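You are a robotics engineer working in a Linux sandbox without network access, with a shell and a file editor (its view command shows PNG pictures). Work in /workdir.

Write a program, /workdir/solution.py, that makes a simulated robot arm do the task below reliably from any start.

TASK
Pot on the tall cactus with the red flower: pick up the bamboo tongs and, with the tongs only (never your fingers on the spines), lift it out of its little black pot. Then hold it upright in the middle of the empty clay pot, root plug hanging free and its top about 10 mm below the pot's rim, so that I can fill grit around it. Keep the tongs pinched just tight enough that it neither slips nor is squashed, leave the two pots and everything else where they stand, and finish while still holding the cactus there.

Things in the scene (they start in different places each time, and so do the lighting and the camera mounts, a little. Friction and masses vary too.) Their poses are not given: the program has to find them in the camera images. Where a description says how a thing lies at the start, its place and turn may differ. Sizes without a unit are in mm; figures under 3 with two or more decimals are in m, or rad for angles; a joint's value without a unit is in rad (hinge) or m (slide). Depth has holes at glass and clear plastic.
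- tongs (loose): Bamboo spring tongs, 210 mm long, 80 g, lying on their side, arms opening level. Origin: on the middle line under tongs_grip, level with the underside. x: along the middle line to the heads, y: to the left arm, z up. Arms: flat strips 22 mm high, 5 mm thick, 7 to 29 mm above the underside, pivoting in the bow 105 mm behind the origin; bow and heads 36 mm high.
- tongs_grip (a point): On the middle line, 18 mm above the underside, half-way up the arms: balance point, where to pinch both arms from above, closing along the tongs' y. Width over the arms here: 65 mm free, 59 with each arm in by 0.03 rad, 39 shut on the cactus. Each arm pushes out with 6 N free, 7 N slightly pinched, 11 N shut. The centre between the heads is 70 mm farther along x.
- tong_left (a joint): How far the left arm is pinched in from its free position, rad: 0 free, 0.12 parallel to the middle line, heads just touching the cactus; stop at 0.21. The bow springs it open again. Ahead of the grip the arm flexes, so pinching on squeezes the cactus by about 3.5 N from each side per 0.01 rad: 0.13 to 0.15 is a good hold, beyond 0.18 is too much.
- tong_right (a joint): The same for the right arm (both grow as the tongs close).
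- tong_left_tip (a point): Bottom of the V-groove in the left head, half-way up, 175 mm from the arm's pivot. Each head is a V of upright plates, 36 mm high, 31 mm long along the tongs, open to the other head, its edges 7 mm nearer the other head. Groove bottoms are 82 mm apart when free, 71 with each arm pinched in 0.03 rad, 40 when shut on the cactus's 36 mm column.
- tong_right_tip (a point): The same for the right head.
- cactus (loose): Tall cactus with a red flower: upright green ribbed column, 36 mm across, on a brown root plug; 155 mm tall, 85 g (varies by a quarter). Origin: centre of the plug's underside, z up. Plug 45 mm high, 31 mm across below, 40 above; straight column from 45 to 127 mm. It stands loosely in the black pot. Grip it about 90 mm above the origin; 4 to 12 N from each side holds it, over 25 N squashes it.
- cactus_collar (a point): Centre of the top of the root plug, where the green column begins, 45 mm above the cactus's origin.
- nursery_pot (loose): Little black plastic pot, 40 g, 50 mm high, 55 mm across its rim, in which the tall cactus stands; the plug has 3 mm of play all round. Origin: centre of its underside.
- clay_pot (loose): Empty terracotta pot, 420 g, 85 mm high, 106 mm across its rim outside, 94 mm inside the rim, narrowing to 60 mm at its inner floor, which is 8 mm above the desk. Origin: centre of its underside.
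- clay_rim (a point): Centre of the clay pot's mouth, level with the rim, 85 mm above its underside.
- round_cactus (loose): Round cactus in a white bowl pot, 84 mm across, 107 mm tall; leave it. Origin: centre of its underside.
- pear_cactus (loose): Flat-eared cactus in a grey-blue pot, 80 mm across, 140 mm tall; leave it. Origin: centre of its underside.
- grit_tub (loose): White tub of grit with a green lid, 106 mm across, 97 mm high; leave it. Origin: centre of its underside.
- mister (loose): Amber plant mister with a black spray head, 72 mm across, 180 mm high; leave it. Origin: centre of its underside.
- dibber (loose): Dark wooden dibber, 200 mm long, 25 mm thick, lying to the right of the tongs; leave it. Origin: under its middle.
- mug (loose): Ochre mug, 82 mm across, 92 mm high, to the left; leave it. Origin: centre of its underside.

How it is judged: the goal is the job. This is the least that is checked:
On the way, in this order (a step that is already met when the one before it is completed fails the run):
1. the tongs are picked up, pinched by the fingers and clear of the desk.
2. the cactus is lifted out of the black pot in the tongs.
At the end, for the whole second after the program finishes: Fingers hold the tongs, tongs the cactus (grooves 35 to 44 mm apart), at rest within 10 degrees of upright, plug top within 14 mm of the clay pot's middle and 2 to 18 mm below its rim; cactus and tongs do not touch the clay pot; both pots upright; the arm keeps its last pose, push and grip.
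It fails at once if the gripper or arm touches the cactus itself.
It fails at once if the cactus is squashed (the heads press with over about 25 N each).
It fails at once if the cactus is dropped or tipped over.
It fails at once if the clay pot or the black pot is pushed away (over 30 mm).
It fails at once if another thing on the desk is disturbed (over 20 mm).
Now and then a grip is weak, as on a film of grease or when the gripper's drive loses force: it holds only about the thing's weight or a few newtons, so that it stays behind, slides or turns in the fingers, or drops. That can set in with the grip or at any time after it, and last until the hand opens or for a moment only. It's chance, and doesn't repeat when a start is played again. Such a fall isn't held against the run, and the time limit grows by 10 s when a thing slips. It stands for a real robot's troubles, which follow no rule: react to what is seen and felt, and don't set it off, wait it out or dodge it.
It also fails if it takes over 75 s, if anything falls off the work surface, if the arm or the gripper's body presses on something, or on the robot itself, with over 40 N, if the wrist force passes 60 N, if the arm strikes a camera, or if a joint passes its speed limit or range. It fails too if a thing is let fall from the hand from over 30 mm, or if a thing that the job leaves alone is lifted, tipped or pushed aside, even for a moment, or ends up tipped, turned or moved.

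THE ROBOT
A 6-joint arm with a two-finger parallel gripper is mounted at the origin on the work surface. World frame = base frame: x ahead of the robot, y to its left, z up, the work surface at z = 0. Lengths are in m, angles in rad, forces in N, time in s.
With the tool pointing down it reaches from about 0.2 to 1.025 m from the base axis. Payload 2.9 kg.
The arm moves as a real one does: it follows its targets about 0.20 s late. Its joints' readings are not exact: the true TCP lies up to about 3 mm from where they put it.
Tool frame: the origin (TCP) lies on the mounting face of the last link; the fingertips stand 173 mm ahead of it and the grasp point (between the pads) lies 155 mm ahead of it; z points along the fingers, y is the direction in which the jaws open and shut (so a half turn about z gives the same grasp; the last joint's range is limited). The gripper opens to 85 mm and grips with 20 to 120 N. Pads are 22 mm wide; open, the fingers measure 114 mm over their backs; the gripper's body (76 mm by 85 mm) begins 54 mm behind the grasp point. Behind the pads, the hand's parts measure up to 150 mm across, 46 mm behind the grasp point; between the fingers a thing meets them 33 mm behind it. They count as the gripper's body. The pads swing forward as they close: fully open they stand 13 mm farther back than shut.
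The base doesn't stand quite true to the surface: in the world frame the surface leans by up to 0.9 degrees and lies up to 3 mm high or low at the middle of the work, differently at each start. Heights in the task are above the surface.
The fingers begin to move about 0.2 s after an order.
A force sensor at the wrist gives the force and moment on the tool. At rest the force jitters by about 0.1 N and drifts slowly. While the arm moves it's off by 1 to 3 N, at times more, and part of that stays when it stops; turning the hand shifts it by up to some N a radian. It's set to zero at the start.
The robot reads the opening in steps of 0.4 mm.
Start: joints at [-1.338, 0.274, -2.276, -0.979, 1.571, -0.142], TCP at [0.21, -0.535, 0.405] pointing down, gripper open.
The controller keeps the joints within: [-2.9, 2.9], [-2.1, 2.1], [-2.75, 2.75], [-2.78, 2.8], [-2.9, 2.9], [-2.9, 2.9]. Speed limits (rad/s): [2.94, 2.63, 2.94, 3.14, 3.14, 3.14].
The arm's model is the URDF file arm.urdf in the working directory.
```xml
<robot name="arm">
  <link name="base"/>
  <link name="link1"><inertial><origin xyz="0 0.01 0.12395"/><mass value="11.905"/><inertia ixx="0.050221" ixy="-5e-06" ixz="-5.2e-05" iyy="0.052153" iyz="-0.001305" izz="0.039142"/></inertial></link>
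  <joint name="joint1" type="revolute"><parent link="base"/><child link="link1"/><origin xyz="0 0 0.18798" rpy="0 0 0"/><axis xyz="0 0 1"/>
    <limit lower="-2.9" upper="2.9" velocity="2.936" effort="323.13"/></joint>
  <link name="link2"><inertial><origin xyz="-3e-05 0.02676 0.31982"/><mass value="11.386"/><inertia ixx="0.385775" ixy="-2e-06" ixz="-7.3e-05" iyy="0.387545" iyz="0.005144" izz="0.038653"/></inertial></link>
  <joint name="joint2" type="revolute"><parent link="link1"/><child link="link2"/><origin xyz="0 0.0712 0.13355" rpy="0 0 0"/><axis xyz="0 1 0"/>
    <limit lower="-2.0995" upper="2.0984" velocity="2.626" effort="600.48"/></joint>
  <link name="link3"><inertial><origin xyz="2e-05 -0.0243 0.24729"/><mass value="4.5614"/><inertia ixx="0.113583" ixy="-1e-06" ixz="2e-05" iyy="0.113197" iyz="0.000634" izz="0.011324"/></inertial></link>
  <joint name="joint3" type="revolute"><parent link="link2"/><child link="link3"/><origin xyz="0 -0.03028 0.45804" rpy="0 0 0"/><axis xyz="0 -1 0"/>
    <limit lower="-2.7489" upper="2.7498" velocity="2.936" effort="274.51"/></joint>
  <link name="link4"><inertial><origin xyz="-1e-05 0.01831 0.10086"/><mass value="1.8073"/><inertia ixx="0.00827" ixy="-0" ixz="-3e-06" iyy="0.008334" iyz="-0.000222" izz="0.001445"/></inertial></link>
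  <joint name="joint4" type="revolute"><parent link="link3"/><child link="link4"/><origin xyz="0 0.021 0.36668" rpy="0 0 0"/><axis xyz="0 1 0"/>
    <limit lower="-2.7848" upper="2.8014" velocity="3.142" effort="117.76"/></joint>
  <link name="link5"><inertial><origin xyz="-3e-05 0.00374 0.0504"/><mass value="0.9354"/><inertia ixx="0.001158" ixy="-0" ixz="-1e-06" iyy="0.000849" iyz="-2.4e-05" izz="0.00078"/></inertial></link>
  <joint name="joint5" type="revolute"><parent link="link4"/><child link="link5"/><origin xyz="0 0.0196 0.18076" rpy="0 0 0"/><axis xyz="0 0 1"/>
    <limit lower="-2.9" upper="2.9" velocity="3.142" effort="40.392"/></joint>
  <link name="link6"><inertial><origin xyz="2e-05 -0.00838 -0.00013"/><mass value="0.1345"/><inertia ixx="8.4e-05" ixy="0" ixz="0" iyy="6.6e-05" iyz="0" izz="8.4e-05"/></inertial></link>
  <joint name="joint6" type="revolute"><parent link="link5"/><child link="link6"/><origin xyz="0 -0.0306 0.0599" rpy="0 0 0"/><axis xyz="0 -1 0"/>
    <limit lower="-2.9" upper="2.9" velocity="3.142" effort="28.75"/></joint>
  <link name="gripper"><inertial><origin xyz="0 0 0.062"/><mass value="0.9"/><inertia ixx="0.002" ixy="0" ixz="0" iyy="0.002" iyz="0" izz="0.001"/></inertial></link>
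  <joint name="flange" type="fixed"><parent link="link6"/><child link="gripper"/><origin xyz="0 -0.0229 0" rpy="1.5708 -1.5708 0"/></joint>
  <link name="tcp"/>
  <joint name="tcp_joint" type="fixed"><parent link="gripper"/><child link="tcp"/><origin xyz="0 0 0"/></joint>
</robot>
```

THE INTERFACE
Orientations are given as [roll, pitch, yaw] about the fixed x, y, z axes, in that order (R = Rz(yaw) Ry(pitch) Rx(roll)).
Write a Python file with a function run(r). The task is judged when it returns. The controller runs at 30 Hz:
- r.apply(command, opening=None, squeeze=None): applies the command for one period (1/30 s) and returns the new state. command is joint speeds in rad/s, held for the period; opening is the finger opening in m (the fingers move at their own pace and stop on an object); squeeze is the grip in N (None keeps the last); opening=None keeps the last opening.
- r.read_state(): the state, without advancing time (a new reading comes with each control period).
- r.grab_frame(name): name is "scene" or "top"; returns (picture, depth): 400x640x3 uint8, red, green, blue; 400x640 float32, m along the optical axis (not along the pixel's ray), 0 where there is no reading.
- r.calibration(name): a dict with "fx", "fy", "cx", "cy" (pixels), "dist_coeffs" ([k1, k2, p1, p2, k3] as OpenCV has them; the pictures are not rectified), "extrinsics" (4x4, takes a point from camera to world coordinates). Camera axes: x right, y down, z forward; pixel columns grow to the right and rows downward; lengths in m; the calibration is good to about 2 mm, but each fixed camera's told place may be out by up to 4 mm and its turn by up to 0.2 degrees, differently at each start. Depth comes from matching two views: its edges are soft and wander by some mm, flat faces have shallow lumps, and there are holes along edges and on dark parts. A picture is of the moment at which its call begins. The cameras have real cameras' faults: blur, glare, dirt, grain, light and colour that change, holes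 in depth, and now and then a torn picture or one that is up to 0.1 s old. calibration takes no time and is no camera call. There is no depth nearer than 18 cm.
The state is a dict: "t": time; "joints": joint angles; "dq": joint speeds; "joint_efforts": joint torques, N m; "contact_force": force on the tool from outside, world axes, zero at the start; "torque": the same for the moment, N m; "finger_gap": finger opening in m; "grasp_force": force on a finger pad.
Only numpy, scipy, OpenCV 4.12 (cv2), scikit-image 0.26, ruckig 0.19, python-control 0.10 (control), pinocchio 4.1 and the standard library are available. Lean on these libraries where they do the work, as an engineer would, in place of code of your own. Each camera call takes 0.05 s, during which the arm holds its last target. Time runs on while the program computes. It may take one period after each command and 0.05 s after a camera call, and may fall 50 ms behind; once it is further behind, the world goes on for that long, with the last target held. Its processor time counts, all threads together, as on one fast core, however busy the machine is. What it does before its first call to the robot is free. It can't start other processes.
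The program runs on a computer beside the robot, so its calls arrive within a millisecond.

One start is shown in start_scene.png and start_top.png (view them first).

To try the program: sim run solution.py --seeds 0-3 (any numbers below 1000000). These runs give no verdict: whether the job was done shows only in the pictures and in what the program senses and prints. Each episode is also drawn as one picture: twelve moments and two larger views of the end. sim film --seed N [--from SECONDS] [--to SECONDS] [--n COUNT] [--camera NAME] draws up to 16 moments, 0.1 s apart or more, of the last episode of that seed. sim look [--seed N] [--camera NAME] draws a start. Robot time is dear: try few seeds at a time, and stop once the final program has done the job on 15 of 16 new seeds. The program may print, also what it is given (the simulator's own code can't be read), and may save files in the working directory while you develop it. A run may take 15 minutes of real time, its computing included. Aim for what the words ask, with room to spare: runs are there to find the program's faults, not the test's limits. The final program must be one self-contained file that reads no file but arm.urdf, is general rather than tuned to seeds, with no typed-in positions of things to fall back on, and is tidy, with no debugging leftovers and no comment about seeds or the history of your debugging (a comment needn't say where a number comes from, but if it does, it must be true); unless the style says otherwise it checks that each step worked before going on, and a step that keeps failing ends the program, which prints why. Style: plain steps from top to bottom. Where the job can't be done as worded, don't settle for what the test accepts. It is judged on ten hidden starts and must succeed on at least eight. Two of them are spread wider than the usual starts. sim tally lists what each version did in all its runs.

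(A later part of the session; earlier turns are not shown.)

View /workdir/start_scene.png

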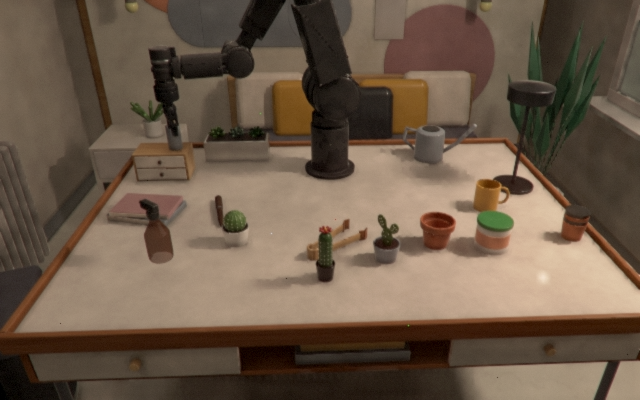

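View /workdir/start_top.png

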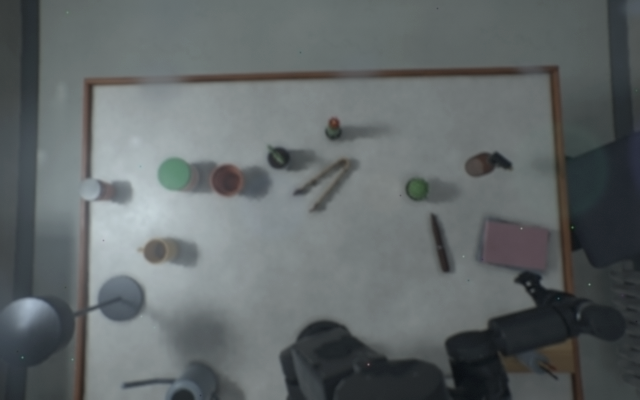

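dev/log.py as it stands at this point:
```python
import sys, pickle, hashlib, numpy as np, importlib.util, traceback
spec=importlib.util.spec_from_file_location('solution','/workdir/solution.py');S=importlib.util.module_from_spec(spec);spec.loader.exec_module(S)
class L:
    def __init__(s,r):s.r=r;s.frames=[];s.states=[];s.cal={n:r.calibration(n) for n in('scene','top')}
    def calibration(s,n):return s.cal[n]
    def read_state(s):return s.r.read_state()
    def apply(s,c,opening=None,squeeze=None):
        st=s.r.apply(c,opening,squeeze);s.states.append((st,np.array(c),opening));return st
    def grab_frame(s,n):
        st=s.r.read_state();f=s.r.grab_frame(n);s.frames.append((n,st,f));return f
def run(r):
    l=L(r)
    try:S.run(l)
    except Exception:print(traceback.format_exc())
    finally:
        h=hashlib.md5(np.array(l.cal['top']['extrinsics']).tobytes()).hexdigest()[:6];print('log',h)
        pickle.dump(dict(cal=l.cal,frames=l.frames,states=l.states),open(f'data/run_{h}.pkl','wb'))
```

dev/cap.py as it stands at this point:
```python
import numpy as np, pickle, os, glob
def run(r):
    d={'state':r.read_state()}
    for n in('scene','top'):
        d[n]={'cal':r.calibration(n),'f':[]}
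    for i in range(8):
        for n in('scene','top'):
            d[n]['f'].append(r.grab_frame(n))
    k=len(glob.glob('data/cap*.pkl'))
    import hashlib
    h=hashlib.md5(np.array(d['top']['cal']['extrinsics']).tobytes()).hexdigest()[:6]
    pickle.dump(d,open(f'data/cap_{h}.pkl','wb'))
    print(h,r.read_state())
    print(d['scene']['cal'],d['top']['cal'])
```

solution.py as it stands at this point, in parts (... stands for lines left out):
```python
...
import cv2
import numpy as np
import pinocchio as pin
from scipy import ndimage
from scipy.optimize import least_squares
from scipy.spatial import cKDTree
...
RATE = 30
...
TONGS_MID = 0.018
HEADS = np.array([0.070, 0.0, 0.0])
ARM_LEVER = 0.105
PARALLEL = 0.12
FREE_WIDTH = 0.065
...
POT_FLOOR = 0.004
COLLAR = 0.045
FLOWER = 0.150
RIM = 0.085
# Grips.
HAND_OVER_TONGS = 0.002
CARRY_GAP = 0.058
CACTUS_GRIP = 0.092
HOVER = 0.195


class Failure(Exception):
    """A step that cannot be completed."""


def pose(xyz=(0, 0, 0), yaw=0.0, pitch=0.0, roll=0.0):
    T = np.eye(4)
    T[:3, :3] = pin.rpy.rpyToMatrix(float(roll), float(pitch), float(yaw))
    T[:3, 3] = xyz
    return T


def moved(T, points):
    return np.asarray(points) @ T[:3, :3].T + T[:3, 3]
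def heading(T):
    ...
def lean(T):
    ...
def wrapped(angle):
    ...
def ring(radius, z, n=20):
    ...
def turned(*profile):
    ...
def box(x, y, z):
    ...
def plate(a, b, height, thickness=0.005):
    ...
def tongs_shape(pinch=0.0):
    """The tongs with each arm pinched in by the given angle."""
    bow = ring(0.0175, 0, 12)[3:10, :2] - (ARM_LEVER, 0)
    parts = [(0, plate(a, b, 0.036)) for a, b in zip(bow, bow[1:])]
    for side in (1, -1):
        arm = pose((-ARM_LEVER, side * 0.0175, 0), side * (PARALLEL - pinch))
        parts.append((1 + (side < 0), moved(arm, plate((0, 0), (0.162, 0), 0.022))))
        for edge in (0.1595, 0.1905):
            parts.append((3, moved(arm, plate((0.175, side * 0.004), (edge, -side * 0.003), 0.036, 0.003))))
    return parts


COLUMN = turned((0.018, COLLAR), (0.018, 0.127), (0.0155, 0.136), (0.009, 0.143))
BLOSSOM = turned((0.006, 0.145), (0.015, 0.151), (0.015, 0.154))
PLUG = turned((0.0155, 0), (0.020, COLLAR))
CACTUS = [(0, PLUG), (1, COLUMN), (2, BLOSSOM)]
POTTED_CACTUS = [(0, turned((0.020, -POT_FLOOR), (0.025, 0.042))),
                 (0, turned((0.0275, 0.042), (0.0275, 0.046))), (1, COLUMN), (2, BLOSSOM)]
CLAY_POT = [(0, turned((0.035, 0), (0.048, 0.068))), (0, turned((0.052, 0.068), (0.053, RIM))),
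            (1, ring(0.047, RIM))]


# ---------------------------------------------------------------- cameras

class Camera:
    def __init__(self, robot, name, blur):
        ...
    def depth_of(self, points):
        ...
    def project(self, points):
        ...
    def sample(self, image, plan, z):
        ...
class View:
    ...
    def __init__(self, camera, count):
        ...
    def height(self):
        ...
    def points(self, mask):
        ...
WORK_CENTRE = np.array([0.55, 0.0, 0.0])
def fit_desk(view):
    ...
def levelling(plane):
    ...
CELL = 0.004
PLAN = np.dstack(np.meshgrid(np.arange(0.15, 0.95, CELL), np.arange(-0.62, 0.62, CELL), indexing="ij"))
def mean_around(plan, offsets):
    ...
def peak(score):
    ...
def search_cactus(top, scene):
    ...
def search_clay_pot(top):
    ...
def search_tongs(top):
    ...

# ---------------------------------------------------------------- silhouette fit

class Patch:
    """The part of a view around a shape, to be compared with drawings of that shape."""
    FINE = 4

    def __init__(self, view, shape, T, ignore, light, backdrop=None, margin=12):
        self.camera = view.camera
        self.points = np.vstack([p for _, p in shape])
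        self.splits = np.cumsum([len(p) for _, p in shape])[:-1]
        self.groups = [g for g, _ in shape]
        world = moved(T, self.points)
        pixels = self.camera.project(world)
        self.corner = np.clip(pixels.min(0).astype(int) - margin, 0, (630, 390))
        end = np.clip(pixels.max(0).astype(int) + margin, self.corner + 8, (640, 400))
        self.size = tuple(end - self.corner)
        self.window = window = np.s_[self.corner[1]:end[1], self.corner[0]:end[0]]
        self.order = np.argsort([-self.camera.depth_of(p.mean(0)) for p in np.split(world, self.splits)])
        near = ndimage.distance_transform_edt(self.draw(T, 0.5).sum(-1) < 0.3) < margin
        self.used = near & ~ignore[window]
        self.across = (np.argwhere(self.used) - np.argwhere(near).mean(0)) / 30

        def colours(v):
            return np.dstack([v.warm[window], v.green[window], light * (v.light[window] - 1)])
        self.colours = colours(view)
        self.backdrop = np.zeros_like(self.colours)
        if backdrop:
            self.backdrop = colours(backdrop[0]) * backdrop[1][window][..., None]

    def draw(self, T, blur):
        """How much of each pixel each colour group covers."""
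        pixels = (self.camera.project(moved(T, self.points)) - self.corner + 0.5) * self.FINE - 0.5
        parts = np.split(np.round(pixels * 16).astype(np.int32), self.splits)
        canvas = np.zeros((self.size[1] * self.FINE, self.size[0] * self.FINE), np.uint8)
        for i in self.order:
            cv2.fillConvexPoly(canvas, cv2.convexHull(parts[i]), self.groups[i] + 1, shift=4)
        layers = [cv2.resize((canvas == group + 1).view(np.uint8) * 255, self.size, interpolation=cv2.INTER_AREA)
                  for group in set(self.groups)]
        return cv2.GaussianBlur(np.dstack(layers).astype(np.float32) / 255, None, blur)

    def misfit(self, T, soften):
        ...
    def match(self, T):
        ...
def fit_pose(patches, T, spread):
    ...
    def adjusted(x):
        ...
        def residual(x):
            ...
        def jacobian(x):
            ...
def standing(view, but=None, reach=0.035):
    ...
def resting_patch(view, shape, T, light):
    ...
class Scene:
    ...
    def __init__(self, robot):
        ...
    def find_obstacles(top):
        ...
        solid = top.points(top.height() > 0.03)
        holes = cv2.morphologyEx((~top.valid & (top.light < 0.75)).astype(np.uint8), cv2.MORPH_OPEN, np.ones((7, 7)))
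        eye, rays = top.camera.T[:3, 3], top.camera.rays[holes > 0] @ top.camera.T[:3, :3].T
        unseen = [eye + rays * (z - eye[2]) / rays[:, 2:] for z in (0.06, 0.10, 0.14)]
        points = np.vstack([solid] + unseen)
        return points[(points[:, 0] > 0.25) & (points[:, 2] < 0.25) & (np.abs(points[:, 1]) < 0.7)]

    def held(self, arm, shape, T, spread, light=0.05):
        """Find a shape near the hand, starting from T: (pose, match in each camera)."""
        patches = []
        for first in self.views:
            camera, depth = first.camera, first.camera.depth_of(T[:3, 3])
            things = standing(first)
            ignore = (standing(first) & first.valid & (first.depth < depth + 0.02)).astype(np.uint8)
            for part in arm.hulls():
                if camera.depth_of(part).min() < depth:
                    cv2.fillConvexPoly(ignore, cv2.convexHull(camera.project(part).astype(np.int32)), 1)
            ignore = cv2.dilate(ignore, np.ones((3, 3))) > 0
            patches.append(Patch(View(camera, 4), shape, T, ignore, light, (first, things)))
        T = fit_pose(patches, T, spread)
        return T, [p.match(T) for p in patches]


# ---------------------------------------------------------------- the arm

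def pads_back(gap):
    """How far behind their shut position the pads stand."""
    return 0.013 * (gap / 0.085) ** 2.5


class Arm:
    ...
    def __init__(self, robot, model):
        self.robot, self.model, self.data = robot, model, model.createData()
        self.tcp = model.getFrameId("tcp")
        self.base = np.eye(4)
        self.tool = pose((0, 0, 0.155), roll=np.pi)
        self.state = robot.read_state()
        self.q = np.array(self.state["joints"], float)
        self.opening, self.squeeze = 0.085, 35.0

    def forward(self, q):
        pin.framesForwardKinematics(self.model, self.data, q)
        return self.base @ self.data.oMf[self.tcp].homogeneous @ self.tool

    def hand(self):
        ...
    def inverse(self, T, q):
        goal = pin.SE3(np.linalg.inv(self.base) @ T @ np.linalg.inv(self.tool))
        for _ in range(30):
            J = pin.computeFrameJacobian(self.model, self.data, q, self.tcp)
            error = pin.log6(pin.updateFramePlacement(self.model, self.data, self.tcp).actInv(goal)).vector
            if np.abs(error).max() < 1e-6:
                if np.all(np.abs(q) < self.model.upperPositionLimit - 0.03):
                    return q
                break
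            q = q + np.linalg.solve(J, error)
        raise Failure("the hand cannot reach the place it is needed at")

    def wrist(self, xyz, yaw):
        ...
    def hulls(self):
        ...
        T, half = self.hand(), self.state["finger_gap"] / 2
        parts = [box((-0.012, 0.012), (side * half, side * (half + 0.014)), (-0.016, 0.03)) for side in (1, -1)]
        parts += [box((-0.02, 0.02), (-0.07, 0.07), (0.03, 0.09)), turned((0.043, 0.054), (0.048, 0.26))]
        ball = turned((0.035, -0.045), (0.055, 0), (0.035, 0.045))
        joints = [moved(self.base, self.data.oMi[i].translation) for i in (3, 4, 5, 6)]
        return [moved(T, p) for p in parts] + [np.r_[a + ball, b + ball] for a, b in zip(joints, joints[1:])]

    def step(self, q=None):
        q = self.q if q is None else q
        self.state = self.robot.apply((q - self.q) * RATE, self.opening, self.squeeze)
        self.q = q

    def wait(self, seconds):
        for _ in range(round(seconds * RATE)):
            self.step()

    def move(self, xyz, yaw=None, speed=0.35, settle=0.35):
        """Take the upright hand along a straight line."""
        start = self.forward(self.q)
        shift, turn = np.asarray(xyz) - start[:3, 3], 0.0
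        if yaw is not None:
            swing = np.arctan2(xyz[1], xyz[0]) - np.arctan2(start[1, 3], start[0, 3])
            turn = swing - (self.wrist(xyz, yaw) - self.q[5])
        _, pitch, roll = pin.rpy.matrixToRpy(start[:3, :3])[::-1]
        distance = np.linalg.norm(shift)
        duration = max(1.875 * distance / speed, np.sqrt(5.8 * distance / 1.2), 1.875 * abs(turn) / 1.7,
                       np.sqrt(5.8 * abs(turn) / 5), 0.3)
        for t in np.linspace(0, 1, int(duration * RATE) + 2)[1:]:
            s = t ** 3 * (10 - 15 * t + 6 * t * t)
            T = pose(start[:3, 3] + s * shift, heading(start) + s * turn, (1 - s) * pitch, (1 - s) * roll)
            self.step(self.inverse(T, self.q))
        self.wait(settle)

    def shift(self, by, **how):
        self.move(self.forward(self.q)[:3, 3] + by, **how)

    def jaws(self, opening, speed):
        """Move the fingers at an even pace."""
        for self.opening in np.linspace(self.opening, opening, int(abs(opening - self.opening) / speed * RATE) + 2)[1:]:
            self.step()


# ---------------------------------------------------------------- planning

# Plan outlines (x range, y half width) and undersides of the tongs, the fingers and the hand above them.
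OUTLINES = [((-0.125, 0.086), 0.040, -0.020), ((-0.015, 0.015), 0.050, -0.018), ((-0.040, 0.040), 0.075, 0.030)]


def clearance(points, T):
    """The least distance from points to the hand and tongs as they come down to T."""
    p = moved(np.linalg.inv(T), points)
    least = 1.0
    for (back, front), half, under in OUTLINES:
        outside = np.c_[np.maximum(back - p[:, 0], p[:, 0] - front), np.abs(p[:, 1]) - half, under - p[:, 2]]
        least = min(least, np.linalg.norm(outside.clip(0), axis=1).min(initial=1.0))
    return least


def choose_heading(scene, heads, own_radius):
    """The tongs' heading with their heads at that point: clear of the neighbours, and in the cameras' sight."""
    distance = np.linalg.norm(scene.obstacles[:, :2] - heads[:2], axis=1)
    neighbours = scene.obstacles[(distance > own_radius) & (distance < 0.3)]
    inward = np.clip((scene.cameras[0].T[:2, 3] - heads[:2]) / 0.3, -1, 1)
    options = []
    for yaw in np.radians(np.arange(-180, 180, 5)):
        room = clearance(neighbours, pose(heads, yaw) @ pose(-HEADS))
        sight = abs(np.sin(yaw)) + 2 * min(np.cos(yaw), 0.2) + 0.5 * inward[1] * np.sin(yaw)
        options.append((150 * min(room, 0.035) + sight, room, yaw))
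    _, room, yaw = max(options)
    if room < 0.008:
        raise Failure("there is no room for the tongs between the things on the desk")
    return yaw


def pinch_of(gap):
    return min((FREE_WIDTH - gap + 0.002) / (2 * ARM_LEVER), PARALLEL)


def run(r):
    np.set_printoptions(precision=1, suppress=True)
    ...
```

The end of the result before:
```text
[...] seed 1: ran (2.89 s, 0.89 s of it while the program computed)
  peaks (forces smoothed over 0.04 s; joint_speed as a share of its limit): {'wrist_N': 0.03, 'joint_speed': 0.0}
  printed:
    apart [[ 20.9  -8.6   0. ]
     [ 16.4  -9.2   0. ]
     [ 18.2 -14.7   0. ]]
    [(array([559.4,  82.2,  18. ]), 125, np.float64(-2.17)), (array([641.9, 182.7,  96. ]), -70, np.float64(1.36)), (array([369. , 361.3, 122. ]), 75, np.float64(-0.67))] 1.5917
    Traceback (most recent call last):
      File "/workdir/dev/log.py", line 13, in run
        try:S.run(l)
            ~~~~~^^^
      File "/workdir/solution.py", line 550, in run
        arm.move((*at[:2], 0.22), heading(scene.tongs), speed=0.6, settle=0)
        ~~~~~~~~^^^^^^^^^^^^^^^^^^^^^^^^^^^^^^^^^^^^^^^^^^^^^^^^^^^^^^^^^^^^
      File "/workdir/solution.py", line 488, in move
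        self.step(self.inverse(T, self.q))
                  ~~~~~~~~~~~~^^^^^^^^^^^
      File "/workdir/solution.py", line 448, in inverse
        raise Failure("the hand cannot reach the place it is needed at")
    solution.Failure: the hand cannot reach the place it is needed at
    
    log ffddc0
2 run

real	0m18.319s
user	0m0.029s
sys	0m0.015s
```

```bash
cd /workdir; python3 - <<'E'
s=open('solution.py').read()
s=s.replace("""            J = pin.computeFrameJacobian(self.model, self.data, q, self.tcp)
            error = pin.log6(pin.updateFramePlacement(self.model, self.data, self.tcp).actInv(goal)).vector
""","""            pin.framesForwardKinematics(self.model, self.data, q)
            error = pin.log6(self.data.oMf[self.tcp].actInv(goal)).vector
""").replace("q = q + np.linalg.solve(J, error)","q = q + np.linalg.solve(pin.computeFrameJacobian(self.model, self.data, q, self.tcp), error)")
open('solution.py','w').write(s)
E
cat > dev/fake.py <<'E'
import sys,pickle;sys.path.insert(0,'.')
import numpy as np, solution as S
class Fake:
    def __init__(s,d):s.d=d;s.i={'scene':0,'top':0};s.st=dict(d['state']);s.v=0
    def calibration(s,n):return s.d[n]['cal']
    def grab_frame(s,n):s.i[n]+=1;return s.d[n]['f'][(s.i[n]-1)%8]
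    def read_state(s):return s.st
    def apply(s,c,o=None,q=None):
        s.v=np.maximum(s.v,abs(c));s.st=dict(s.st,t=s.st['t']+1/30,joints=s.st['joints']+c/30,finger_gap=o);return s.st
if __name__=='__main__':
  for h in ['3c7118','ffddc0']:
    r=Fake(pickle.load(open(f'data/cap_{h}.pkl','rb')));S.run(r);print(r.v,r.st['t'])
E
python3 dev/fake.py 2>&1 | cut -c1-200
```

```text
apart [[ 2.9 -1.5  0. ]
 [ 3.3 -4.5  0. ]
 [-0.7 -1.   0. ]]
[(array([521.6, -54.8,  18. ]), 135, np.float64(0.54)), (array([ 675.2, -121.1,   96. ]), 70, np.float64(1.6)), (array([636.2,  25.3, 122. ]), -75, np.float64(-1.94))] 0.0
held {'t': 6.099999999999988, 'joints': array([-0.3,  1. , -2.4, -1.8,  1.6,  0.5]), 'dq': array([ 0., -0., -0., -0., -0., -0.]), 'joint_efforts': array([ -0.2, -39.5,  27.9,  -8.6,  -0. ,   0. ]), 'c
tongs [-26.2   5.8  -7.2] [-0.  -3.7  0.3] [-2.2 28.3] [0. 0. 0. 0. 0. 0.]
tongs [-27.2   3.   -7.2] [ 0.  -3.4  0.3] [-0.3 26.4] [0. 0. 0. 0. 0. 0.]
error [ 13.2  26.4 -97. ]
pinched 0.029800000000000083 {'t': 17.066666666666674, 'joints': array([-0.4,  0.7, -2. , -1.2,  1.6,  1.6]), 'dq': array([ 0., -0., -0., -0., -0., -0.]), 'joint_efforts': array([ -0.2, -39.5,  27.9, 
end {'t': 27.26666666666718, 'joints': array([-0. ,  0.6, -2.2, -1.3,  1.6, -1.9]), 'dq': array([ 0., -0., -0., -0., -0., -0.]), 'joint_efforts': array([ -0.2, -39.5,  27.9,  -8.6,  -0. ,   0. ]), 'co
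[1.2 1.2 0.6 1.3 0.  1.5] 27.26666666666718
apart [[ 20.6  -8.7   0. ]
 [ 16.3 -10.1   0. ]
 [ 19.2 -14.4   0. ]]
[(array([558.9,  82.8,  18. ]), 125, np.float64(-2.17)), (array([641.3, 183. ,  96. ]), -75, np.float64(1.45)), (array([369. , 361.7, 122. ]), 75, np.float64(-0.67))] 0.0
held {'t': 8.033333333333315, 'joints': array([-0. ,  0.9, -2.3, -1.7,  1.6, -2.2]), 'dq': array([-0.,  0., -0., -0.,  0.,  0.]), 'joint_efforts': array([  0.5, -39.8,  20.1,  -6.4,   0. ,   0. ]), 'c
tongs [-11.  -10.5  -2. ] [ 0.  -2.7 -0.2] [-15.3 -31.6] [0. 0. 0. 0. 0. 0.]
tongs [-10.4 -10.6  -0.7] [ 0.  -2.9 -0.3] [-14.  -31.2] [0. 0. 0. 0. 0. 0.]
error [  13.8   -9.2 -102.9]
pinched 0.029800000000000083 {'t': 21.633333333333567, 'joints': array([ 0.2,  0.8, -2. , -1.2,  1.6,  1.6]), 'dq': array([-0.,  0., -0., -0.,  0.,  0.]), 'joint_efforts': array([  0.5, -39.8,  20.1, 
end {'t': 30.566666666667345, 'joints': array([ 0.5,  0.6, -2.7, -1.7,  1.6, -0.8]), 'dq': array([-0.,  0., -0., -0.,  0.,  0.]), 'joint_efforts': array([  0.5, -39.8,  20.1,  -6.4,   0. ,   0. ]), 'c
[0.8 1.  0.4 1.1 0.  1.8] 30.566666666667345
```

```bash
cd /workdir; python3 - <<'E'
s=open('solution.py').read()
s=s.replace('''        options.append((150 * min(room, 0.035) + sight, room, yaw))
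''','''        reach = np.hypot(*moved(pose(heads, yaw), -HEADS)[:2])
        if reach > LEAST_REACH:
            options.append((150 * min(room, 0.035) + 40 * min(reach - LEAST_REACH, 0.04) + sight, room, yaw))
''').replace("RATE = 30\n","RATE = 30\nLEAST_REACH = 0.45\n")
open('solution.py','w').write(s)
E
python3 - <<'E'
import sys;sys.path.insert(0,'/workdir');sys.path.insert(0,'/workdir/dev')
import os;os.chdir('/workdir')
from fake import *
r=Fake(pickle.load(open('data/cap_3c7118.pkl','rb')))
a=S.Arm(r,S.pin.buildModelFromUrdf('arm.urdf'))
for z in(.02,.08,.12,.16,.2,.25):
    q=np.array([0,.5,-2,-1,1.57,0.])
    for x in np.arange(.7,.2,-.005):
        try:q=a.inverse(S.pose((x,0,z),S.heading(a.forward(q))),q)
        except S.Failure:print(z,x,q);break
E
sim run dev/log.py --seeds 0-1
```

```text
0.02 0.4149999999999997 [-0.19533459  1.18497703 -2.71813396 -2.33231537  1.57079272 -0.19533458]
0.08 0.4349999999999997 [-0.18634894  0.85879592 -2.71935215 -2.00735242  1.57079272 -0.18634893]
0.12 0.4399999999999997 [-0.18423097  0.64953489 -2.71261701 -1.79135625  1.57079272 -0.18423097]
0.16 0.4349999999999997 [-0.18634894  0.44407028 -2.71132266 -1.58459729  1.57079272 -0.18634893]
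0.2 0.4199999999999997 [-0.1930074   0.22727681 -2.71322365 -1.36970484  1.57079272 -0.19300739]
0.25 0.3849999999999997 [-0.21057798 -0.08620016 -2.71418196 -1.05718624  1.57079273 -0.21057797]
seed 0: stopped at 30.32 s: the program stopped with an error, or used up its computing time (30.32 s, 1.06 s of it while the program computed)
  peaks (forces smoothed over 0.04 s; joint_speed as a share of its limit): {'wrist_N': 15.58, 'joint_speed': 0.47}
  printed:
    Traceback (most recent call last):
      File "/workdir/dev/log.py", line 17, in run
        pickle.dump(dict(cal=l.cal,frames=l.frames,states=l.states),open(f'data/run_{h}.pkl','wb'))
        ~~~~~~~~~~~^^^^^^^^^^^^^^^^^^^^^^^^^^^^^^^^^^^^^^^^^^^^^^^^^^^^^^^^^^^^^^^^^^^^^^^^^^^^^^^^
    OSError: [Errno 27] File too large
    apart [[ 3.3 -1.7  0. ]
     [ 3.4 -4.6  0. ]
     [ 5.  -3.9  0. ]]
    [(array([521.8, -54.7,  18. ]), 134, np.float64(0.55)), (array([ 675.2, -121.2,   96. ]), 75, np.float64(1.51)), (array([636.,  25., 122.]), -75, np.float64(-1.94))] 1.4583
    held {'t': 7.5583, 'joints': array([-0.3,  1. , -2.4, -1.8,  1.6,  0.5]), 'dq': array([ 0., -0., -0.,  0., -0.,  0.]), 'joint_efforts': array([15.3, -9.1, 16.6, -9.4, -0.3,  1.9]), 'contact_force': array([-2.1,  1.6, 15.5]), 'torque': array([0.4, 0.2, 0. ]), 'grasp_force': 8.033982269698754, 'finger_gap': 0.05830200000000001}
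    tongs [ 4.  -3.9 -2.5] [ 0.  -0.5 -0.6] [81.5 84.4] [-0.7  1.4  0.4  0.8 -1.2  0.5]
    tongs [ 3.6 -3.8 -2.9] [ 0.  -0.5 -0.6] [82.  85.3] [-0.7  1.4  0.4  0.8 -1.2  0.5]
    error [ -5.1  -1.  -98.9]
    pinched 0.03480000000000005 {'t': 18.225, 'joints': array([-0.4,  0.7, -2. , -1.2,  1.6,  1.4]), 'dq': array([ 0.,  0., -0., -0.,  0., -0.]), 'joint_efforts': array([ 15.4, -14.1,  -2.3, -12.9,  -1. ,  -0.2]), 'contact_force': array([ 1.8, -1.8,  0.3]), 'torque': array([-0.1, -0. ,  0. ]), 'grasp_force': 24.106945395469666, 'finger_gap': 0.035424000000000004}
    end {'t': 29.925, 'joints': array([ 0. ,  0.6, -2.2, -1.3,  1.6, -1.8]), 'dq': array([ 0.,  0.,  0., -0., -0., -0.]), 'joint_efforts': array([ 15.4,  -8.3,  -2.9, -13.2,  -1.2,   1.8]), 'contact_force': array([-2.4, -8.8, -2.1]), 'torque': array([-0.3,  0.1,  0.1]), 'grasp_force': 23.37731033563614, 'finger_gap': 0.035424000000000004}
    log 3c7118
seed 1: stopped at 31.52 s: the program stopped with an error, or used up its computing time (31.52 s, 1.12 s of it while the program computed)
  peaks (forces smoothed over 0.04 s; joint_speed as a share of its limit): {'wrist_N': 16.52, 'joint_speed': 0.48}
  printed:
    Traceback (most recent call last):
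      File "/workdir/dev/log.py", line 17, in run
        pickle.dump(dict(cal=l.cal,frames=l.frames,states=l.states),open(f'data/run_{h}.pkl','wb'))
        ~~~~~~~~~~~^^^^^^^^^^^^^^^^^^^^^^^^^^^^^^^^^^^^^^^^^^^^^^^^^^^^^^^^^^^^^^^^^^^^^^^^^^^^^^^^
    OSError: [Errno 27] File too large
    apart [[ 20.8  -8.6   0. ]
     [ 17.3  -9.3   0. ]
     [ 19.5 -13.8   0. ]]
    [(array([558.8,  82.3,  18. ]), 125, np.float64(0.97)), (array([641.5, 182.6,  96. ]), -75, np.float64(-1.69)), (array([368.6, 361.7, 122. ]), -20, np.float64(-2.15))] 1.6
    held {'t': 8.1333, 'joints': array([-0. ,  0.9, -2.3, -1.7,  1.6,  1. ]), 'dq': array([-0.,  0.,  0., -0.,  0.,  0.]), 'joint_efforts': array([ 11. , -10.9,  18.3,  -8.8,   0.4,   1.8]), 'contact_force': array([-1.1,  1.9, 12. ]), 'torque': array([ 0.3,  0.4, -0. ]), 'grasp_force': 7.361086484743282, 'finger_gap': 0.05830200000000001}
    tongs [-0.9 -0.2 -2.2] [-0.  -0.5  0.5] [64.4 69.9] [ 0.1  0.6 -0.4  0.4 -0.2 -0.2]
    tongs [-1.1 -0.4 -2.3] [-0.  -0.5  0.5] [65.8 70. ] [ 0.1  0.6 -0.4  0.4 -0.2 -0.2]
    error [  0.2  -3.1 -99. ]
    pinched 0.03420000000000006 {'t': 20.8583, 'joints': array([ 0.3,  0.7, -2.1, -1.2,  1.6, -1.6]), 'dq': array([ 0.,  0.,  0., -0.,  0.,  0.]), 'joint_efforts': array([  3.1, -13.2,  -2.5, -12.9,  -0.9,   0.6]), 'contact_force': array([-4. ,  5.7,  1. ]), 'torque': array([0.1, 0.1, 0.1]), 'grasp_force': 24.20137792825699, 'finger_gap': 0.034686}
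    end {'t': 31.125, 'joints': array([ 0.7,  0.6, -2.6, -1.6,  1.6, -2.1]), 'dq': array([-0.,  0., -0.,  0.,  0.,  0.]), 'joint_efforts': array([ 15.3,   3.3,  -9.7, -13.2,   2.3,   1.8]), 'contact_force': array([-4.8,  3. , -1.7]), 'torque': array([0. , 0.1, 0. ]), 'grasp_force': 23.404839634895325, 'finger_gap': 0.034686}
    log ffddc0
seed 0 drawn, picture: /workdir/pics/film_8_0.png
seed 1 drawn, picture: /workdir/pics/film_8_1.png
2 run
```

View /workdir/pics/film_8_0.png

```bash
cd /workdir; ls -la data
```

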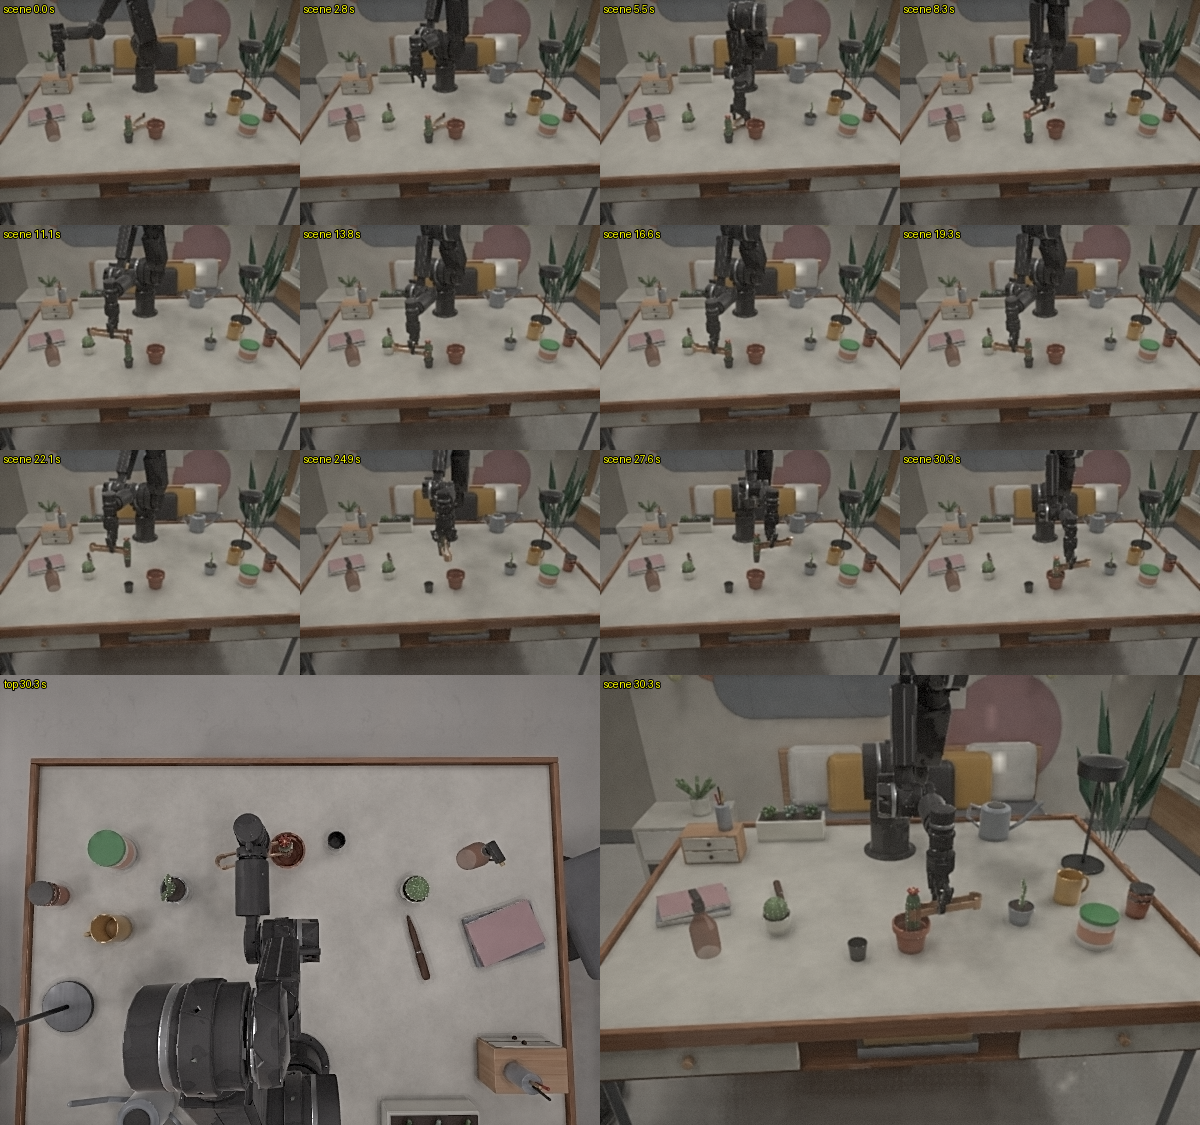

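```text
total 243096
drwxr-xr-x 2 agent agent     4096 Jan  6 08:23 .
drwxr-xr-x 5 agent agent     4096 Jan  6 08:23 ..
-rw-r--r-- 1 agent agent 28674838 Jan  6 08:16 cap_3c7118.pkl
-rw-r--r-- 1 agent agent 28674838 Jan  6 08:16 cap_54077f.pkl
-rw-r--r-- 1 agent agent 28674838 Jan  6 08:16 cap_a6e580.pkl
-rw-r--r-- 1 agent agent 28674838 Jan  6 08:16 cap_ffddc0.pkl
-rw-r--r-- 1 agent agent 67108864 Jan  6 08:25 run_3c7118.pkl
-rw-r--r-- 1 agent agent 67108864 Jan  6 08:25 run_ffddc0.pkl
```

```bash
cd /workdir; rm data/run_*; python3 - <<'E'
s=open('solution.py').read()

s=s.replace('''class Failure(Exception):
    """A step that cannot be completed."""
''','''class Failure(Exception):
    """A step that cannot be completed."""


class Slip(Exception):
    """A grip that has not held; the tongs have to be taken afresh."""
''')
a=s.index("# Grips.");b=s.index("class Failure")
s=s[:a]+'''# Grips.
GRASP = np.array([-0.002, 0.0, 0.001])  # the hand's place on the tongs, were the pads shut
OPEN_GAP = 0.085
CARRY_GAP = 0.059
SHUT_GAP = 0.035
LEAST_GAP = 0.030
PINCH_FORCE = 22.0  # on a pad: 11 N from the bow, the rest squeezes the cactus with about 7 N
CACTUS_GRIP = 0.092
PLUG_DEPTH = 0.010
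HOVER = 0.195


'''+s[b:]

a=s.index("    def __init__(self, view, shape, T, ignore");b=s.index("        near = ndimage")
s=s[:a]+'''    def __init__(self, view, shape, T, ignore, light, backdrop=None, still=(), margin=12):
        """light: weight of brightness beside hue. still: parts in view that do not move with T."""
        self.camera = view.camera
        self.points = np.vstack([p for _, p in shape])
        self.still = [p for _, p in still]
        self.splits = np.cumsum([len(p) for _, p in (*shape, *still)])[:-1]
        self.groups = [g for g, _ in (*shape, *still)]
        pixels = self.camera.project(moved(T, self.points))
        self.corner = np.clip(pixels.min(0).astype(int) - margin, 0, (630, 390))
        end = np.clip(pixels.max(0).astype(int) + margin, self.corner + 8, (640, 400))
        self.size = tuple(end - self.corner)
        self.window = window = np.s_[self.corner[1]:end[1], self.corner[0]:end[0]]
        self.order = np.argsort([-self.camera.depth_of(p.mean(0)) for p in np.split(self.placed(T), self.splits)])
'''+s[b:]
s=s.replace('''    def draw(self, T, blur):
''','''    def placed(self, T):
        return np.vstack([moved(T, self.points), *self.still])

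    def draw(self, T, blur):
''').replace("(self.camera.project(moved(T, self.points)) - self.corner + 0.5)","(self.camera.project(self.placed(T)) - self.corner + 0.5)")
s=s.replace('''COLUMN = turned''','''def placed(T, shape):
    return [(group, moved(T, points)) for group, points in shape]


COLUMN = turned''').replace("CACTUS = [(0, PLUG), (1, COLUMN), (2, BLOSSOM)]","CACTUS = [(4, PLUG), (5, COLUMN), (6, BLOSSOM)]")
s=s.replace("self.placed(T)","self.corners(T)").replace("def placed(self, T)","def corners(self, T)")

a=s.index("    def held(self");b=s.index("# ---------------------------------------------------------------- the arm")
s=s[:a]+'''    def look(self):
        return [View(camera, 4) for camera in self.cameras]

    def held_patches(self, views, arm, shape, T, still=(), cactus_moved=False):
        """Patches around a shape near the hand. Things in front of it are left out, those behind allowed for."""
        patches = []
        for view, first in zip(views, self.views):
            camera, depth = view.camera, view.camera.depth_of(T[:3, 3])
            things = standing(first, self.cactus[None, :3, 3] if cactus_moved else None, 0.045)
            front = things & (cv2.erode(np.where(first.height() > 0.035, first.depth, 9), np.ones((7, 7))) < depth + 0.02)
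            ignore = front.astype(np.uint8)
            hulls = [h for h in arm.hulls() if camera.depth_of(h).min() < depth]
            for hull in hulls + [moved(self.cactus, BLACK_POT)] * cactus_moved:
                cv2.fillConvexPoly(ignore, cv2.convexHull(np.round(camera.project(hull)).astype(np.int32)), 1)
            ignore = cv2.dilate(ignore, np.ones((3, 3))) > 0
            patches.append(Patch(view, shape, T, ignore, 0.05, (first, things), still))
        return patches


'''+s[b:]
s=s.replace("CLAY_POT = [","BLACK_POT = turned((0.020, -POT_FLOOR), (0.0275, 0.046))\nCLAY_POT = [")

a=s.index("    def step(self");b=s.index("# ---------------------------------------------------------------- planning")
s=s[:a]+'''    def step(self, q=None):
        """One control period. Raises Slip if the pads' force has stayed under least_grip."""
        q = self.q if q is None else q
        self.state = self.robot.apply((q - self.q) * RATE, self.opening, self.squeeze)
        self.q = q
        self.slack = self.slack + 1 if self.state["grasp_force"] < self.least_grip else 0
        if self.slack > 5:
            self.least_grip = 0
            raise Slip("the force on the pads has fallen away")

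    def wait(self, seconds):
        for _ in range(round(seconds * RATE)):
            self.step()

    def aim(self):
        """Where the hand has been told to be."""
        return self.forward(self.q)

    def move(self, xyz, yaw=None, speed=0.4, settle=0.3):
        """Take the upright hand to a place, on an arc about the base."""
        start = self.aim()
        a, b = (np.array([np.hypot(x, y), np.arctan2(y, x), z]) for x, y, z in (start[:3, 3], xyz))
        turn = 0.0 if yaw is None else b[1] - a[1] - (self.wrist(xyz, yaw) - self.q[5])
        roll, pitch, _ = pin.rpy.matrixToRpy(start[:3, :3])
        distance = np.linalg.norm((b - a) * (1, (a[0] + b[0]) / 2, 1))
        spin = abs(turn - b[1] + a[1])
        # The profile below peaks at 1.875 times the mean speed and 5.8 distance / duration^2.
        duration = max(1.875 * distance / speed, np.sqrt(5.8 * distance / 1.2),
                       1.875 * spin / 2.0, np.sqrt(5.8 * spin / 5), 0.3)
        for t in np.linspace(0, 1, int(duration * RATE) + 2)[1:]:
            s = t ** 3 * (10 - 15 * t + 6 * t * t)
            radius, angle, z = a + s * (b - a)
            T = pose((radius * np.cos(angle), radius * np.sin(angle), z),
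                     heading(start) + s * turn, (1 - s) * pitch, (1 - s) * roll)
            self.step(self.inverse(T, self.q))
        self.wait(settle)

    def shift(self, by, **how):
        self.move(self.aim()[:3, 3] + by, **how)

    def feel_down(self, z, speed):
        """Lower the hand to z. If it meets something, stop and return how far along the hand's y that was."""
        T, before = self.aim(), self.state
        for T[2, 3] in np.r_[np.arange(T[2, 3], z, -speed / RATE), [z] * 8]:
            self.step(self.inverse(T, self.q))
            force, moment = ((self.state[k] - before[k]) @ T[:3, :3] for k in ("contact_force", "torque"))
            if force[2] > 7:
                self.move(self.hand()[:3, 3] + (0, 0, 0.002), settle=0.1)
                return (moment[0] - 0.16 * force[1]) / force[2]
        return None

    def jaws(self, opening, speed):
        """Move the fingers at an even pace, and the hand so that the pads keep their height."""
        T = self.aim()
        level = T[2, 3] + pads_back(self.opening)
        for self.opening in np.linspace(self.opening, opening, int(abs(opening - self.opening) / speed * RATE) + 2)[1:]:
            T[2, 3] = level - pads_back(self.opening)
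            self.step(self.inverse(T, self.q))

    def pads(self):
        """The hand's frame, moved back with the pads: what is held stays put in it."""
        return self.hand() @ pose((0, 0, pads_back(self.state["finger_gap"])))


'''+s[b:]
s=s.replace("        self.opening, self.squeeze = 0.085, 35.0\n","        self.opening, self.squeeze = OPEN_GAP, 35.0\n        self.least_grip, self.slack = 0.0, 0\n").replace("(gap / 0.085)","(gap / OPEN_GAP)")

a=s.index("def pinch_of")
s=s[:a]+'''def passing_height(scene, a, b):
    """The height of the tallest thing near the way from a to b, the cactus's own place aside."""
    way = np.linspace([np.hypot(*a[:2]), np.arctan2(a[1], a[0])], [np.hypot(*b[:2]), np.arctan2(b[1], b[0])], 40)
    way = way[:, :1] * np.c_[np.cos(way[:, 1]), np.sin(way[:, 1])]
    points = scene.obstacles[np.linalg.norm(scene.obstacles[:, :2] - scene.cactus[:2, 3], axis=1) > 0.04]
    return points[cKDTree(way).query(points[:, :2])[0] < 0.11, 2].max(initial=RIM)


# ---------------------------------------------------------------- the job

ON_PADS = pose(-GRASP - (0, 0, 0.006))


def rel(A, B):
    R = np.linalg.inv(A) @ B
    return R[:3, 3] * 1000, np.degrees(pin.rpy.matrixToRpy(R[:3, :3]))


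def held_tongs_shape(arm):
    return tongs_shape(min((FREE_WIDTH + 0.002 - arm.state["finger_gap"]) / (2 * ARM_LEVER), PARALLEL))


def see_tongs(arm, scene):
    """The pose of the tongs in the hand."""
    T = arm.pads() @ ON_PADS
    patches = scene.held_patches(scene.look(), arm, held_tongs_shape(arm), T)
    T = fit_pose(patches, T, (0.01, 0.01, 0.003, 0.01, 0.05, 0))
    print("tongs", arm.state["t"], *rel(arm.pads() @ ON_PADS, T), np.array([p.match(T) * 100 for p in patches]))
    return T


def see_cactus(arm, scene, tongs_on_pads):
    """The pose of the cactus in the tongs."""
    views, tongs, in_tongs = scene.look(), held_tongs_shape(arm), pose(HEADS - (0, 0, CACTUS_GRIP))
    T0 = T = arm.pads() @ tongs_on_pads
    patches = scene.held_patches(views, arm, tongs + placed(in_tongs, CACTUS), T, cactus_moved=True)
    T = fit_pose(patches, T, (0.01, 0.01, 0.003, 0.01, 0.05, 0.01))
    m = np.array([p.match(T) * 100 for p in patches])
    shape = placed(pose((0, 0, -CACTUS_GRIP)), CACTUS)
    patches = scene.held_patches(views, arm, shape, T @ pose(HEADS), placed(T, tongs), cactus_moved=True)
    C = fit_pose(patches, T @ pose(HEADS), (0.002, 0.002, 0.01, 0, 0.02, 0.02))
    print("load", round(arm.state["t"], 1), *rel(T0, T), m, *rel(T @ pose(HEADS), C), np.array([p.match(C) * 100 for p in patches]))
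    return C @ pose((0, 0, -CACTUS_GRIP))


def pick_up_tongs(arm, scene):
    at = moved(scene.tongs, GRASP)
    arm.move((*at[:2], HOVER + 0.02), heading(scene.tongs), speed=0.7, settle=0)
    for _ in range(3):
        arm.move(at + (0, 0, 0.020), speed=0.3, settle=0.2)
        side = arm.feel_down(at[2] - 0.007, 0.025)
        if side is None:
            break
        print("blocked", side)
        arm.shift((0, 0, 0.01), settle=0)
        at += 0.006 * np.sign(side) * scene.tongs[:3, 1]
    else:
        raise Failure("the fingers do not get down past the tongs' arms")
    arm.jaws(CARRY_GAP, 0.035)
    arm.wait(0.3)
    if arm.state["grasp_force"] < 4 or arm.state["finger_gap"] > CARRY_GAP + 0.003:
        raise Slip("the fingers have not closed on the tongs")
    arm.least_grip = 3
    arm.move((*at[:2], HOVER), speed=0.3, settle=0)


def run(r):
    np.set_printoptions(precision=1, suppress=True)
    arm = Arm(r, pin.buildModelFromUrdf("arm.urdf"))
    scene = Scene(r)
    arm.base = scene.base
    grip = moved(scene.cactus, (0, 0, CACTUS_GRIP))
    collar = moved(scene.pot, (0, 0, RIM - PLUG_DEPTH))
    hold = collar + (0, 0, CACTUS_GRIP - COLLAR)
    yaw_c, yaw_p = choose_heading(scene, grip, 0.04), choose_heading(scene, hold, 0.065)
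    stations = [(scene.tongs[:3, 3], heading(scene.tongs)), (grip, yaw_c), (hold, yaw_p)]
    if max(abs(arm.wrist(p, y + np.pi)) for p, y in stations) < max(abs(arm.wrist(p, y)) for p, y in stations):
        arm.tool = arm.tool @ pose(yaw=np.pi)
    print([(p * 1000, round(np.degrees(y)), round(arm.wrist(p, y), 2)) for p, y in stations], r.read_state()["t"])

    pick_up_tongs(arm, scene)
    arm.move(moved(pose((*grip[:2], HOVER), yaw_c), GRASP - HEADS), yaw_c)
    T = see_tongs(arm, scene)
    on_pads = np.linalg.inv(arm.pads()) @ T
    error = grip - moved(T, HEADS)
    arm.shift(error * (1, 1, 0), settle=0)
    arm.shift(error * (0, 0, 1), speed=0.15, settle=0.1)
    arm.jaws(0.042, 0.025)
    while arm.state["grasp_force"] < PINCH_FORCE - 2 and arm.opening > LEAST_GAP:
        arm.jaws(arm.opening - 0.00016, 0.005)
    arm.wait(0.3)
    print("pinched", arm.state["t"], arm.state["finger_gap"], arm.state["grasp_force"])
    arm.least_grip = 14
    arm.shift((0, 0, 0.02), speed=0.06)
    see_cactus(arm, scene, on_pads)
    z = passing_height(scene, grip, hold) + 0.025 + CACTUS_GRIP
    arm.shift((0, 0, z - grip[2] - 0.02), speed=0.25, settle=0)
    arm.move(moved(pose((*hold[:2], arm.aim()[2, 3]), yaw_p), -moved(on_pads, HEADS) * (1, 1, 0)), yaw_p)
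    C = see_cactus(arm, scene, on_pads)
    error = collar - moved(C, (0, 0, COLLAR))
    print("error", error * 1000)
    arm.shift(error * (1, 1, 0), settle=0)
    arm.shift(error * (0, 0, 1), speed=0.15)
    C = see_cactus(arm, scene, on_pads)
    print("error", (collar - moved(C, (0, 0, COLLAR))) * 1000, arm.state["finger_gap"], arm.state["grasp_force"])
'''
open('solution.py','w').write(s)

s=open('dev/log.py').read()
s=s[:s.index("        pickle.dump")]+'''        import time,os
        d=f'data/run_{h}';os.makedirs(d,exist_ok=True)
        pickle.dump(dict(cal=l.cal,n=len(l.frames),states=l.states),open(d+'/meta.pkl','wb'))
        for i in range(0,len(l.frames),30):
            pickle.dump([(n,st,f[0],(f[1]*1e4).clip(0,65535).astype(np.uint16)) for n,st,f in l.frames[i:i+30]],open(f'{d}/f{i//30}.pkl','wb'))
'''
open('dev/log.py','w').write(s)
E
python3 dev/fake.py 2>&1 | cut -c1-200 | tail -5; df -h . | tail -1
```

```text
    pick_up_tongs(arm, scene)
    ~~~~~~~~~~~~~^^^^^^^^^^^^
  File "/workdir/solution.py", line 647, in pick_up_tongs
    raise Slip("the fingers have not closed on the tongs")
solution.Slip: the fingers have not closed on the tongs
/dev/vda        252G  2.4G   79G   3% /
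```

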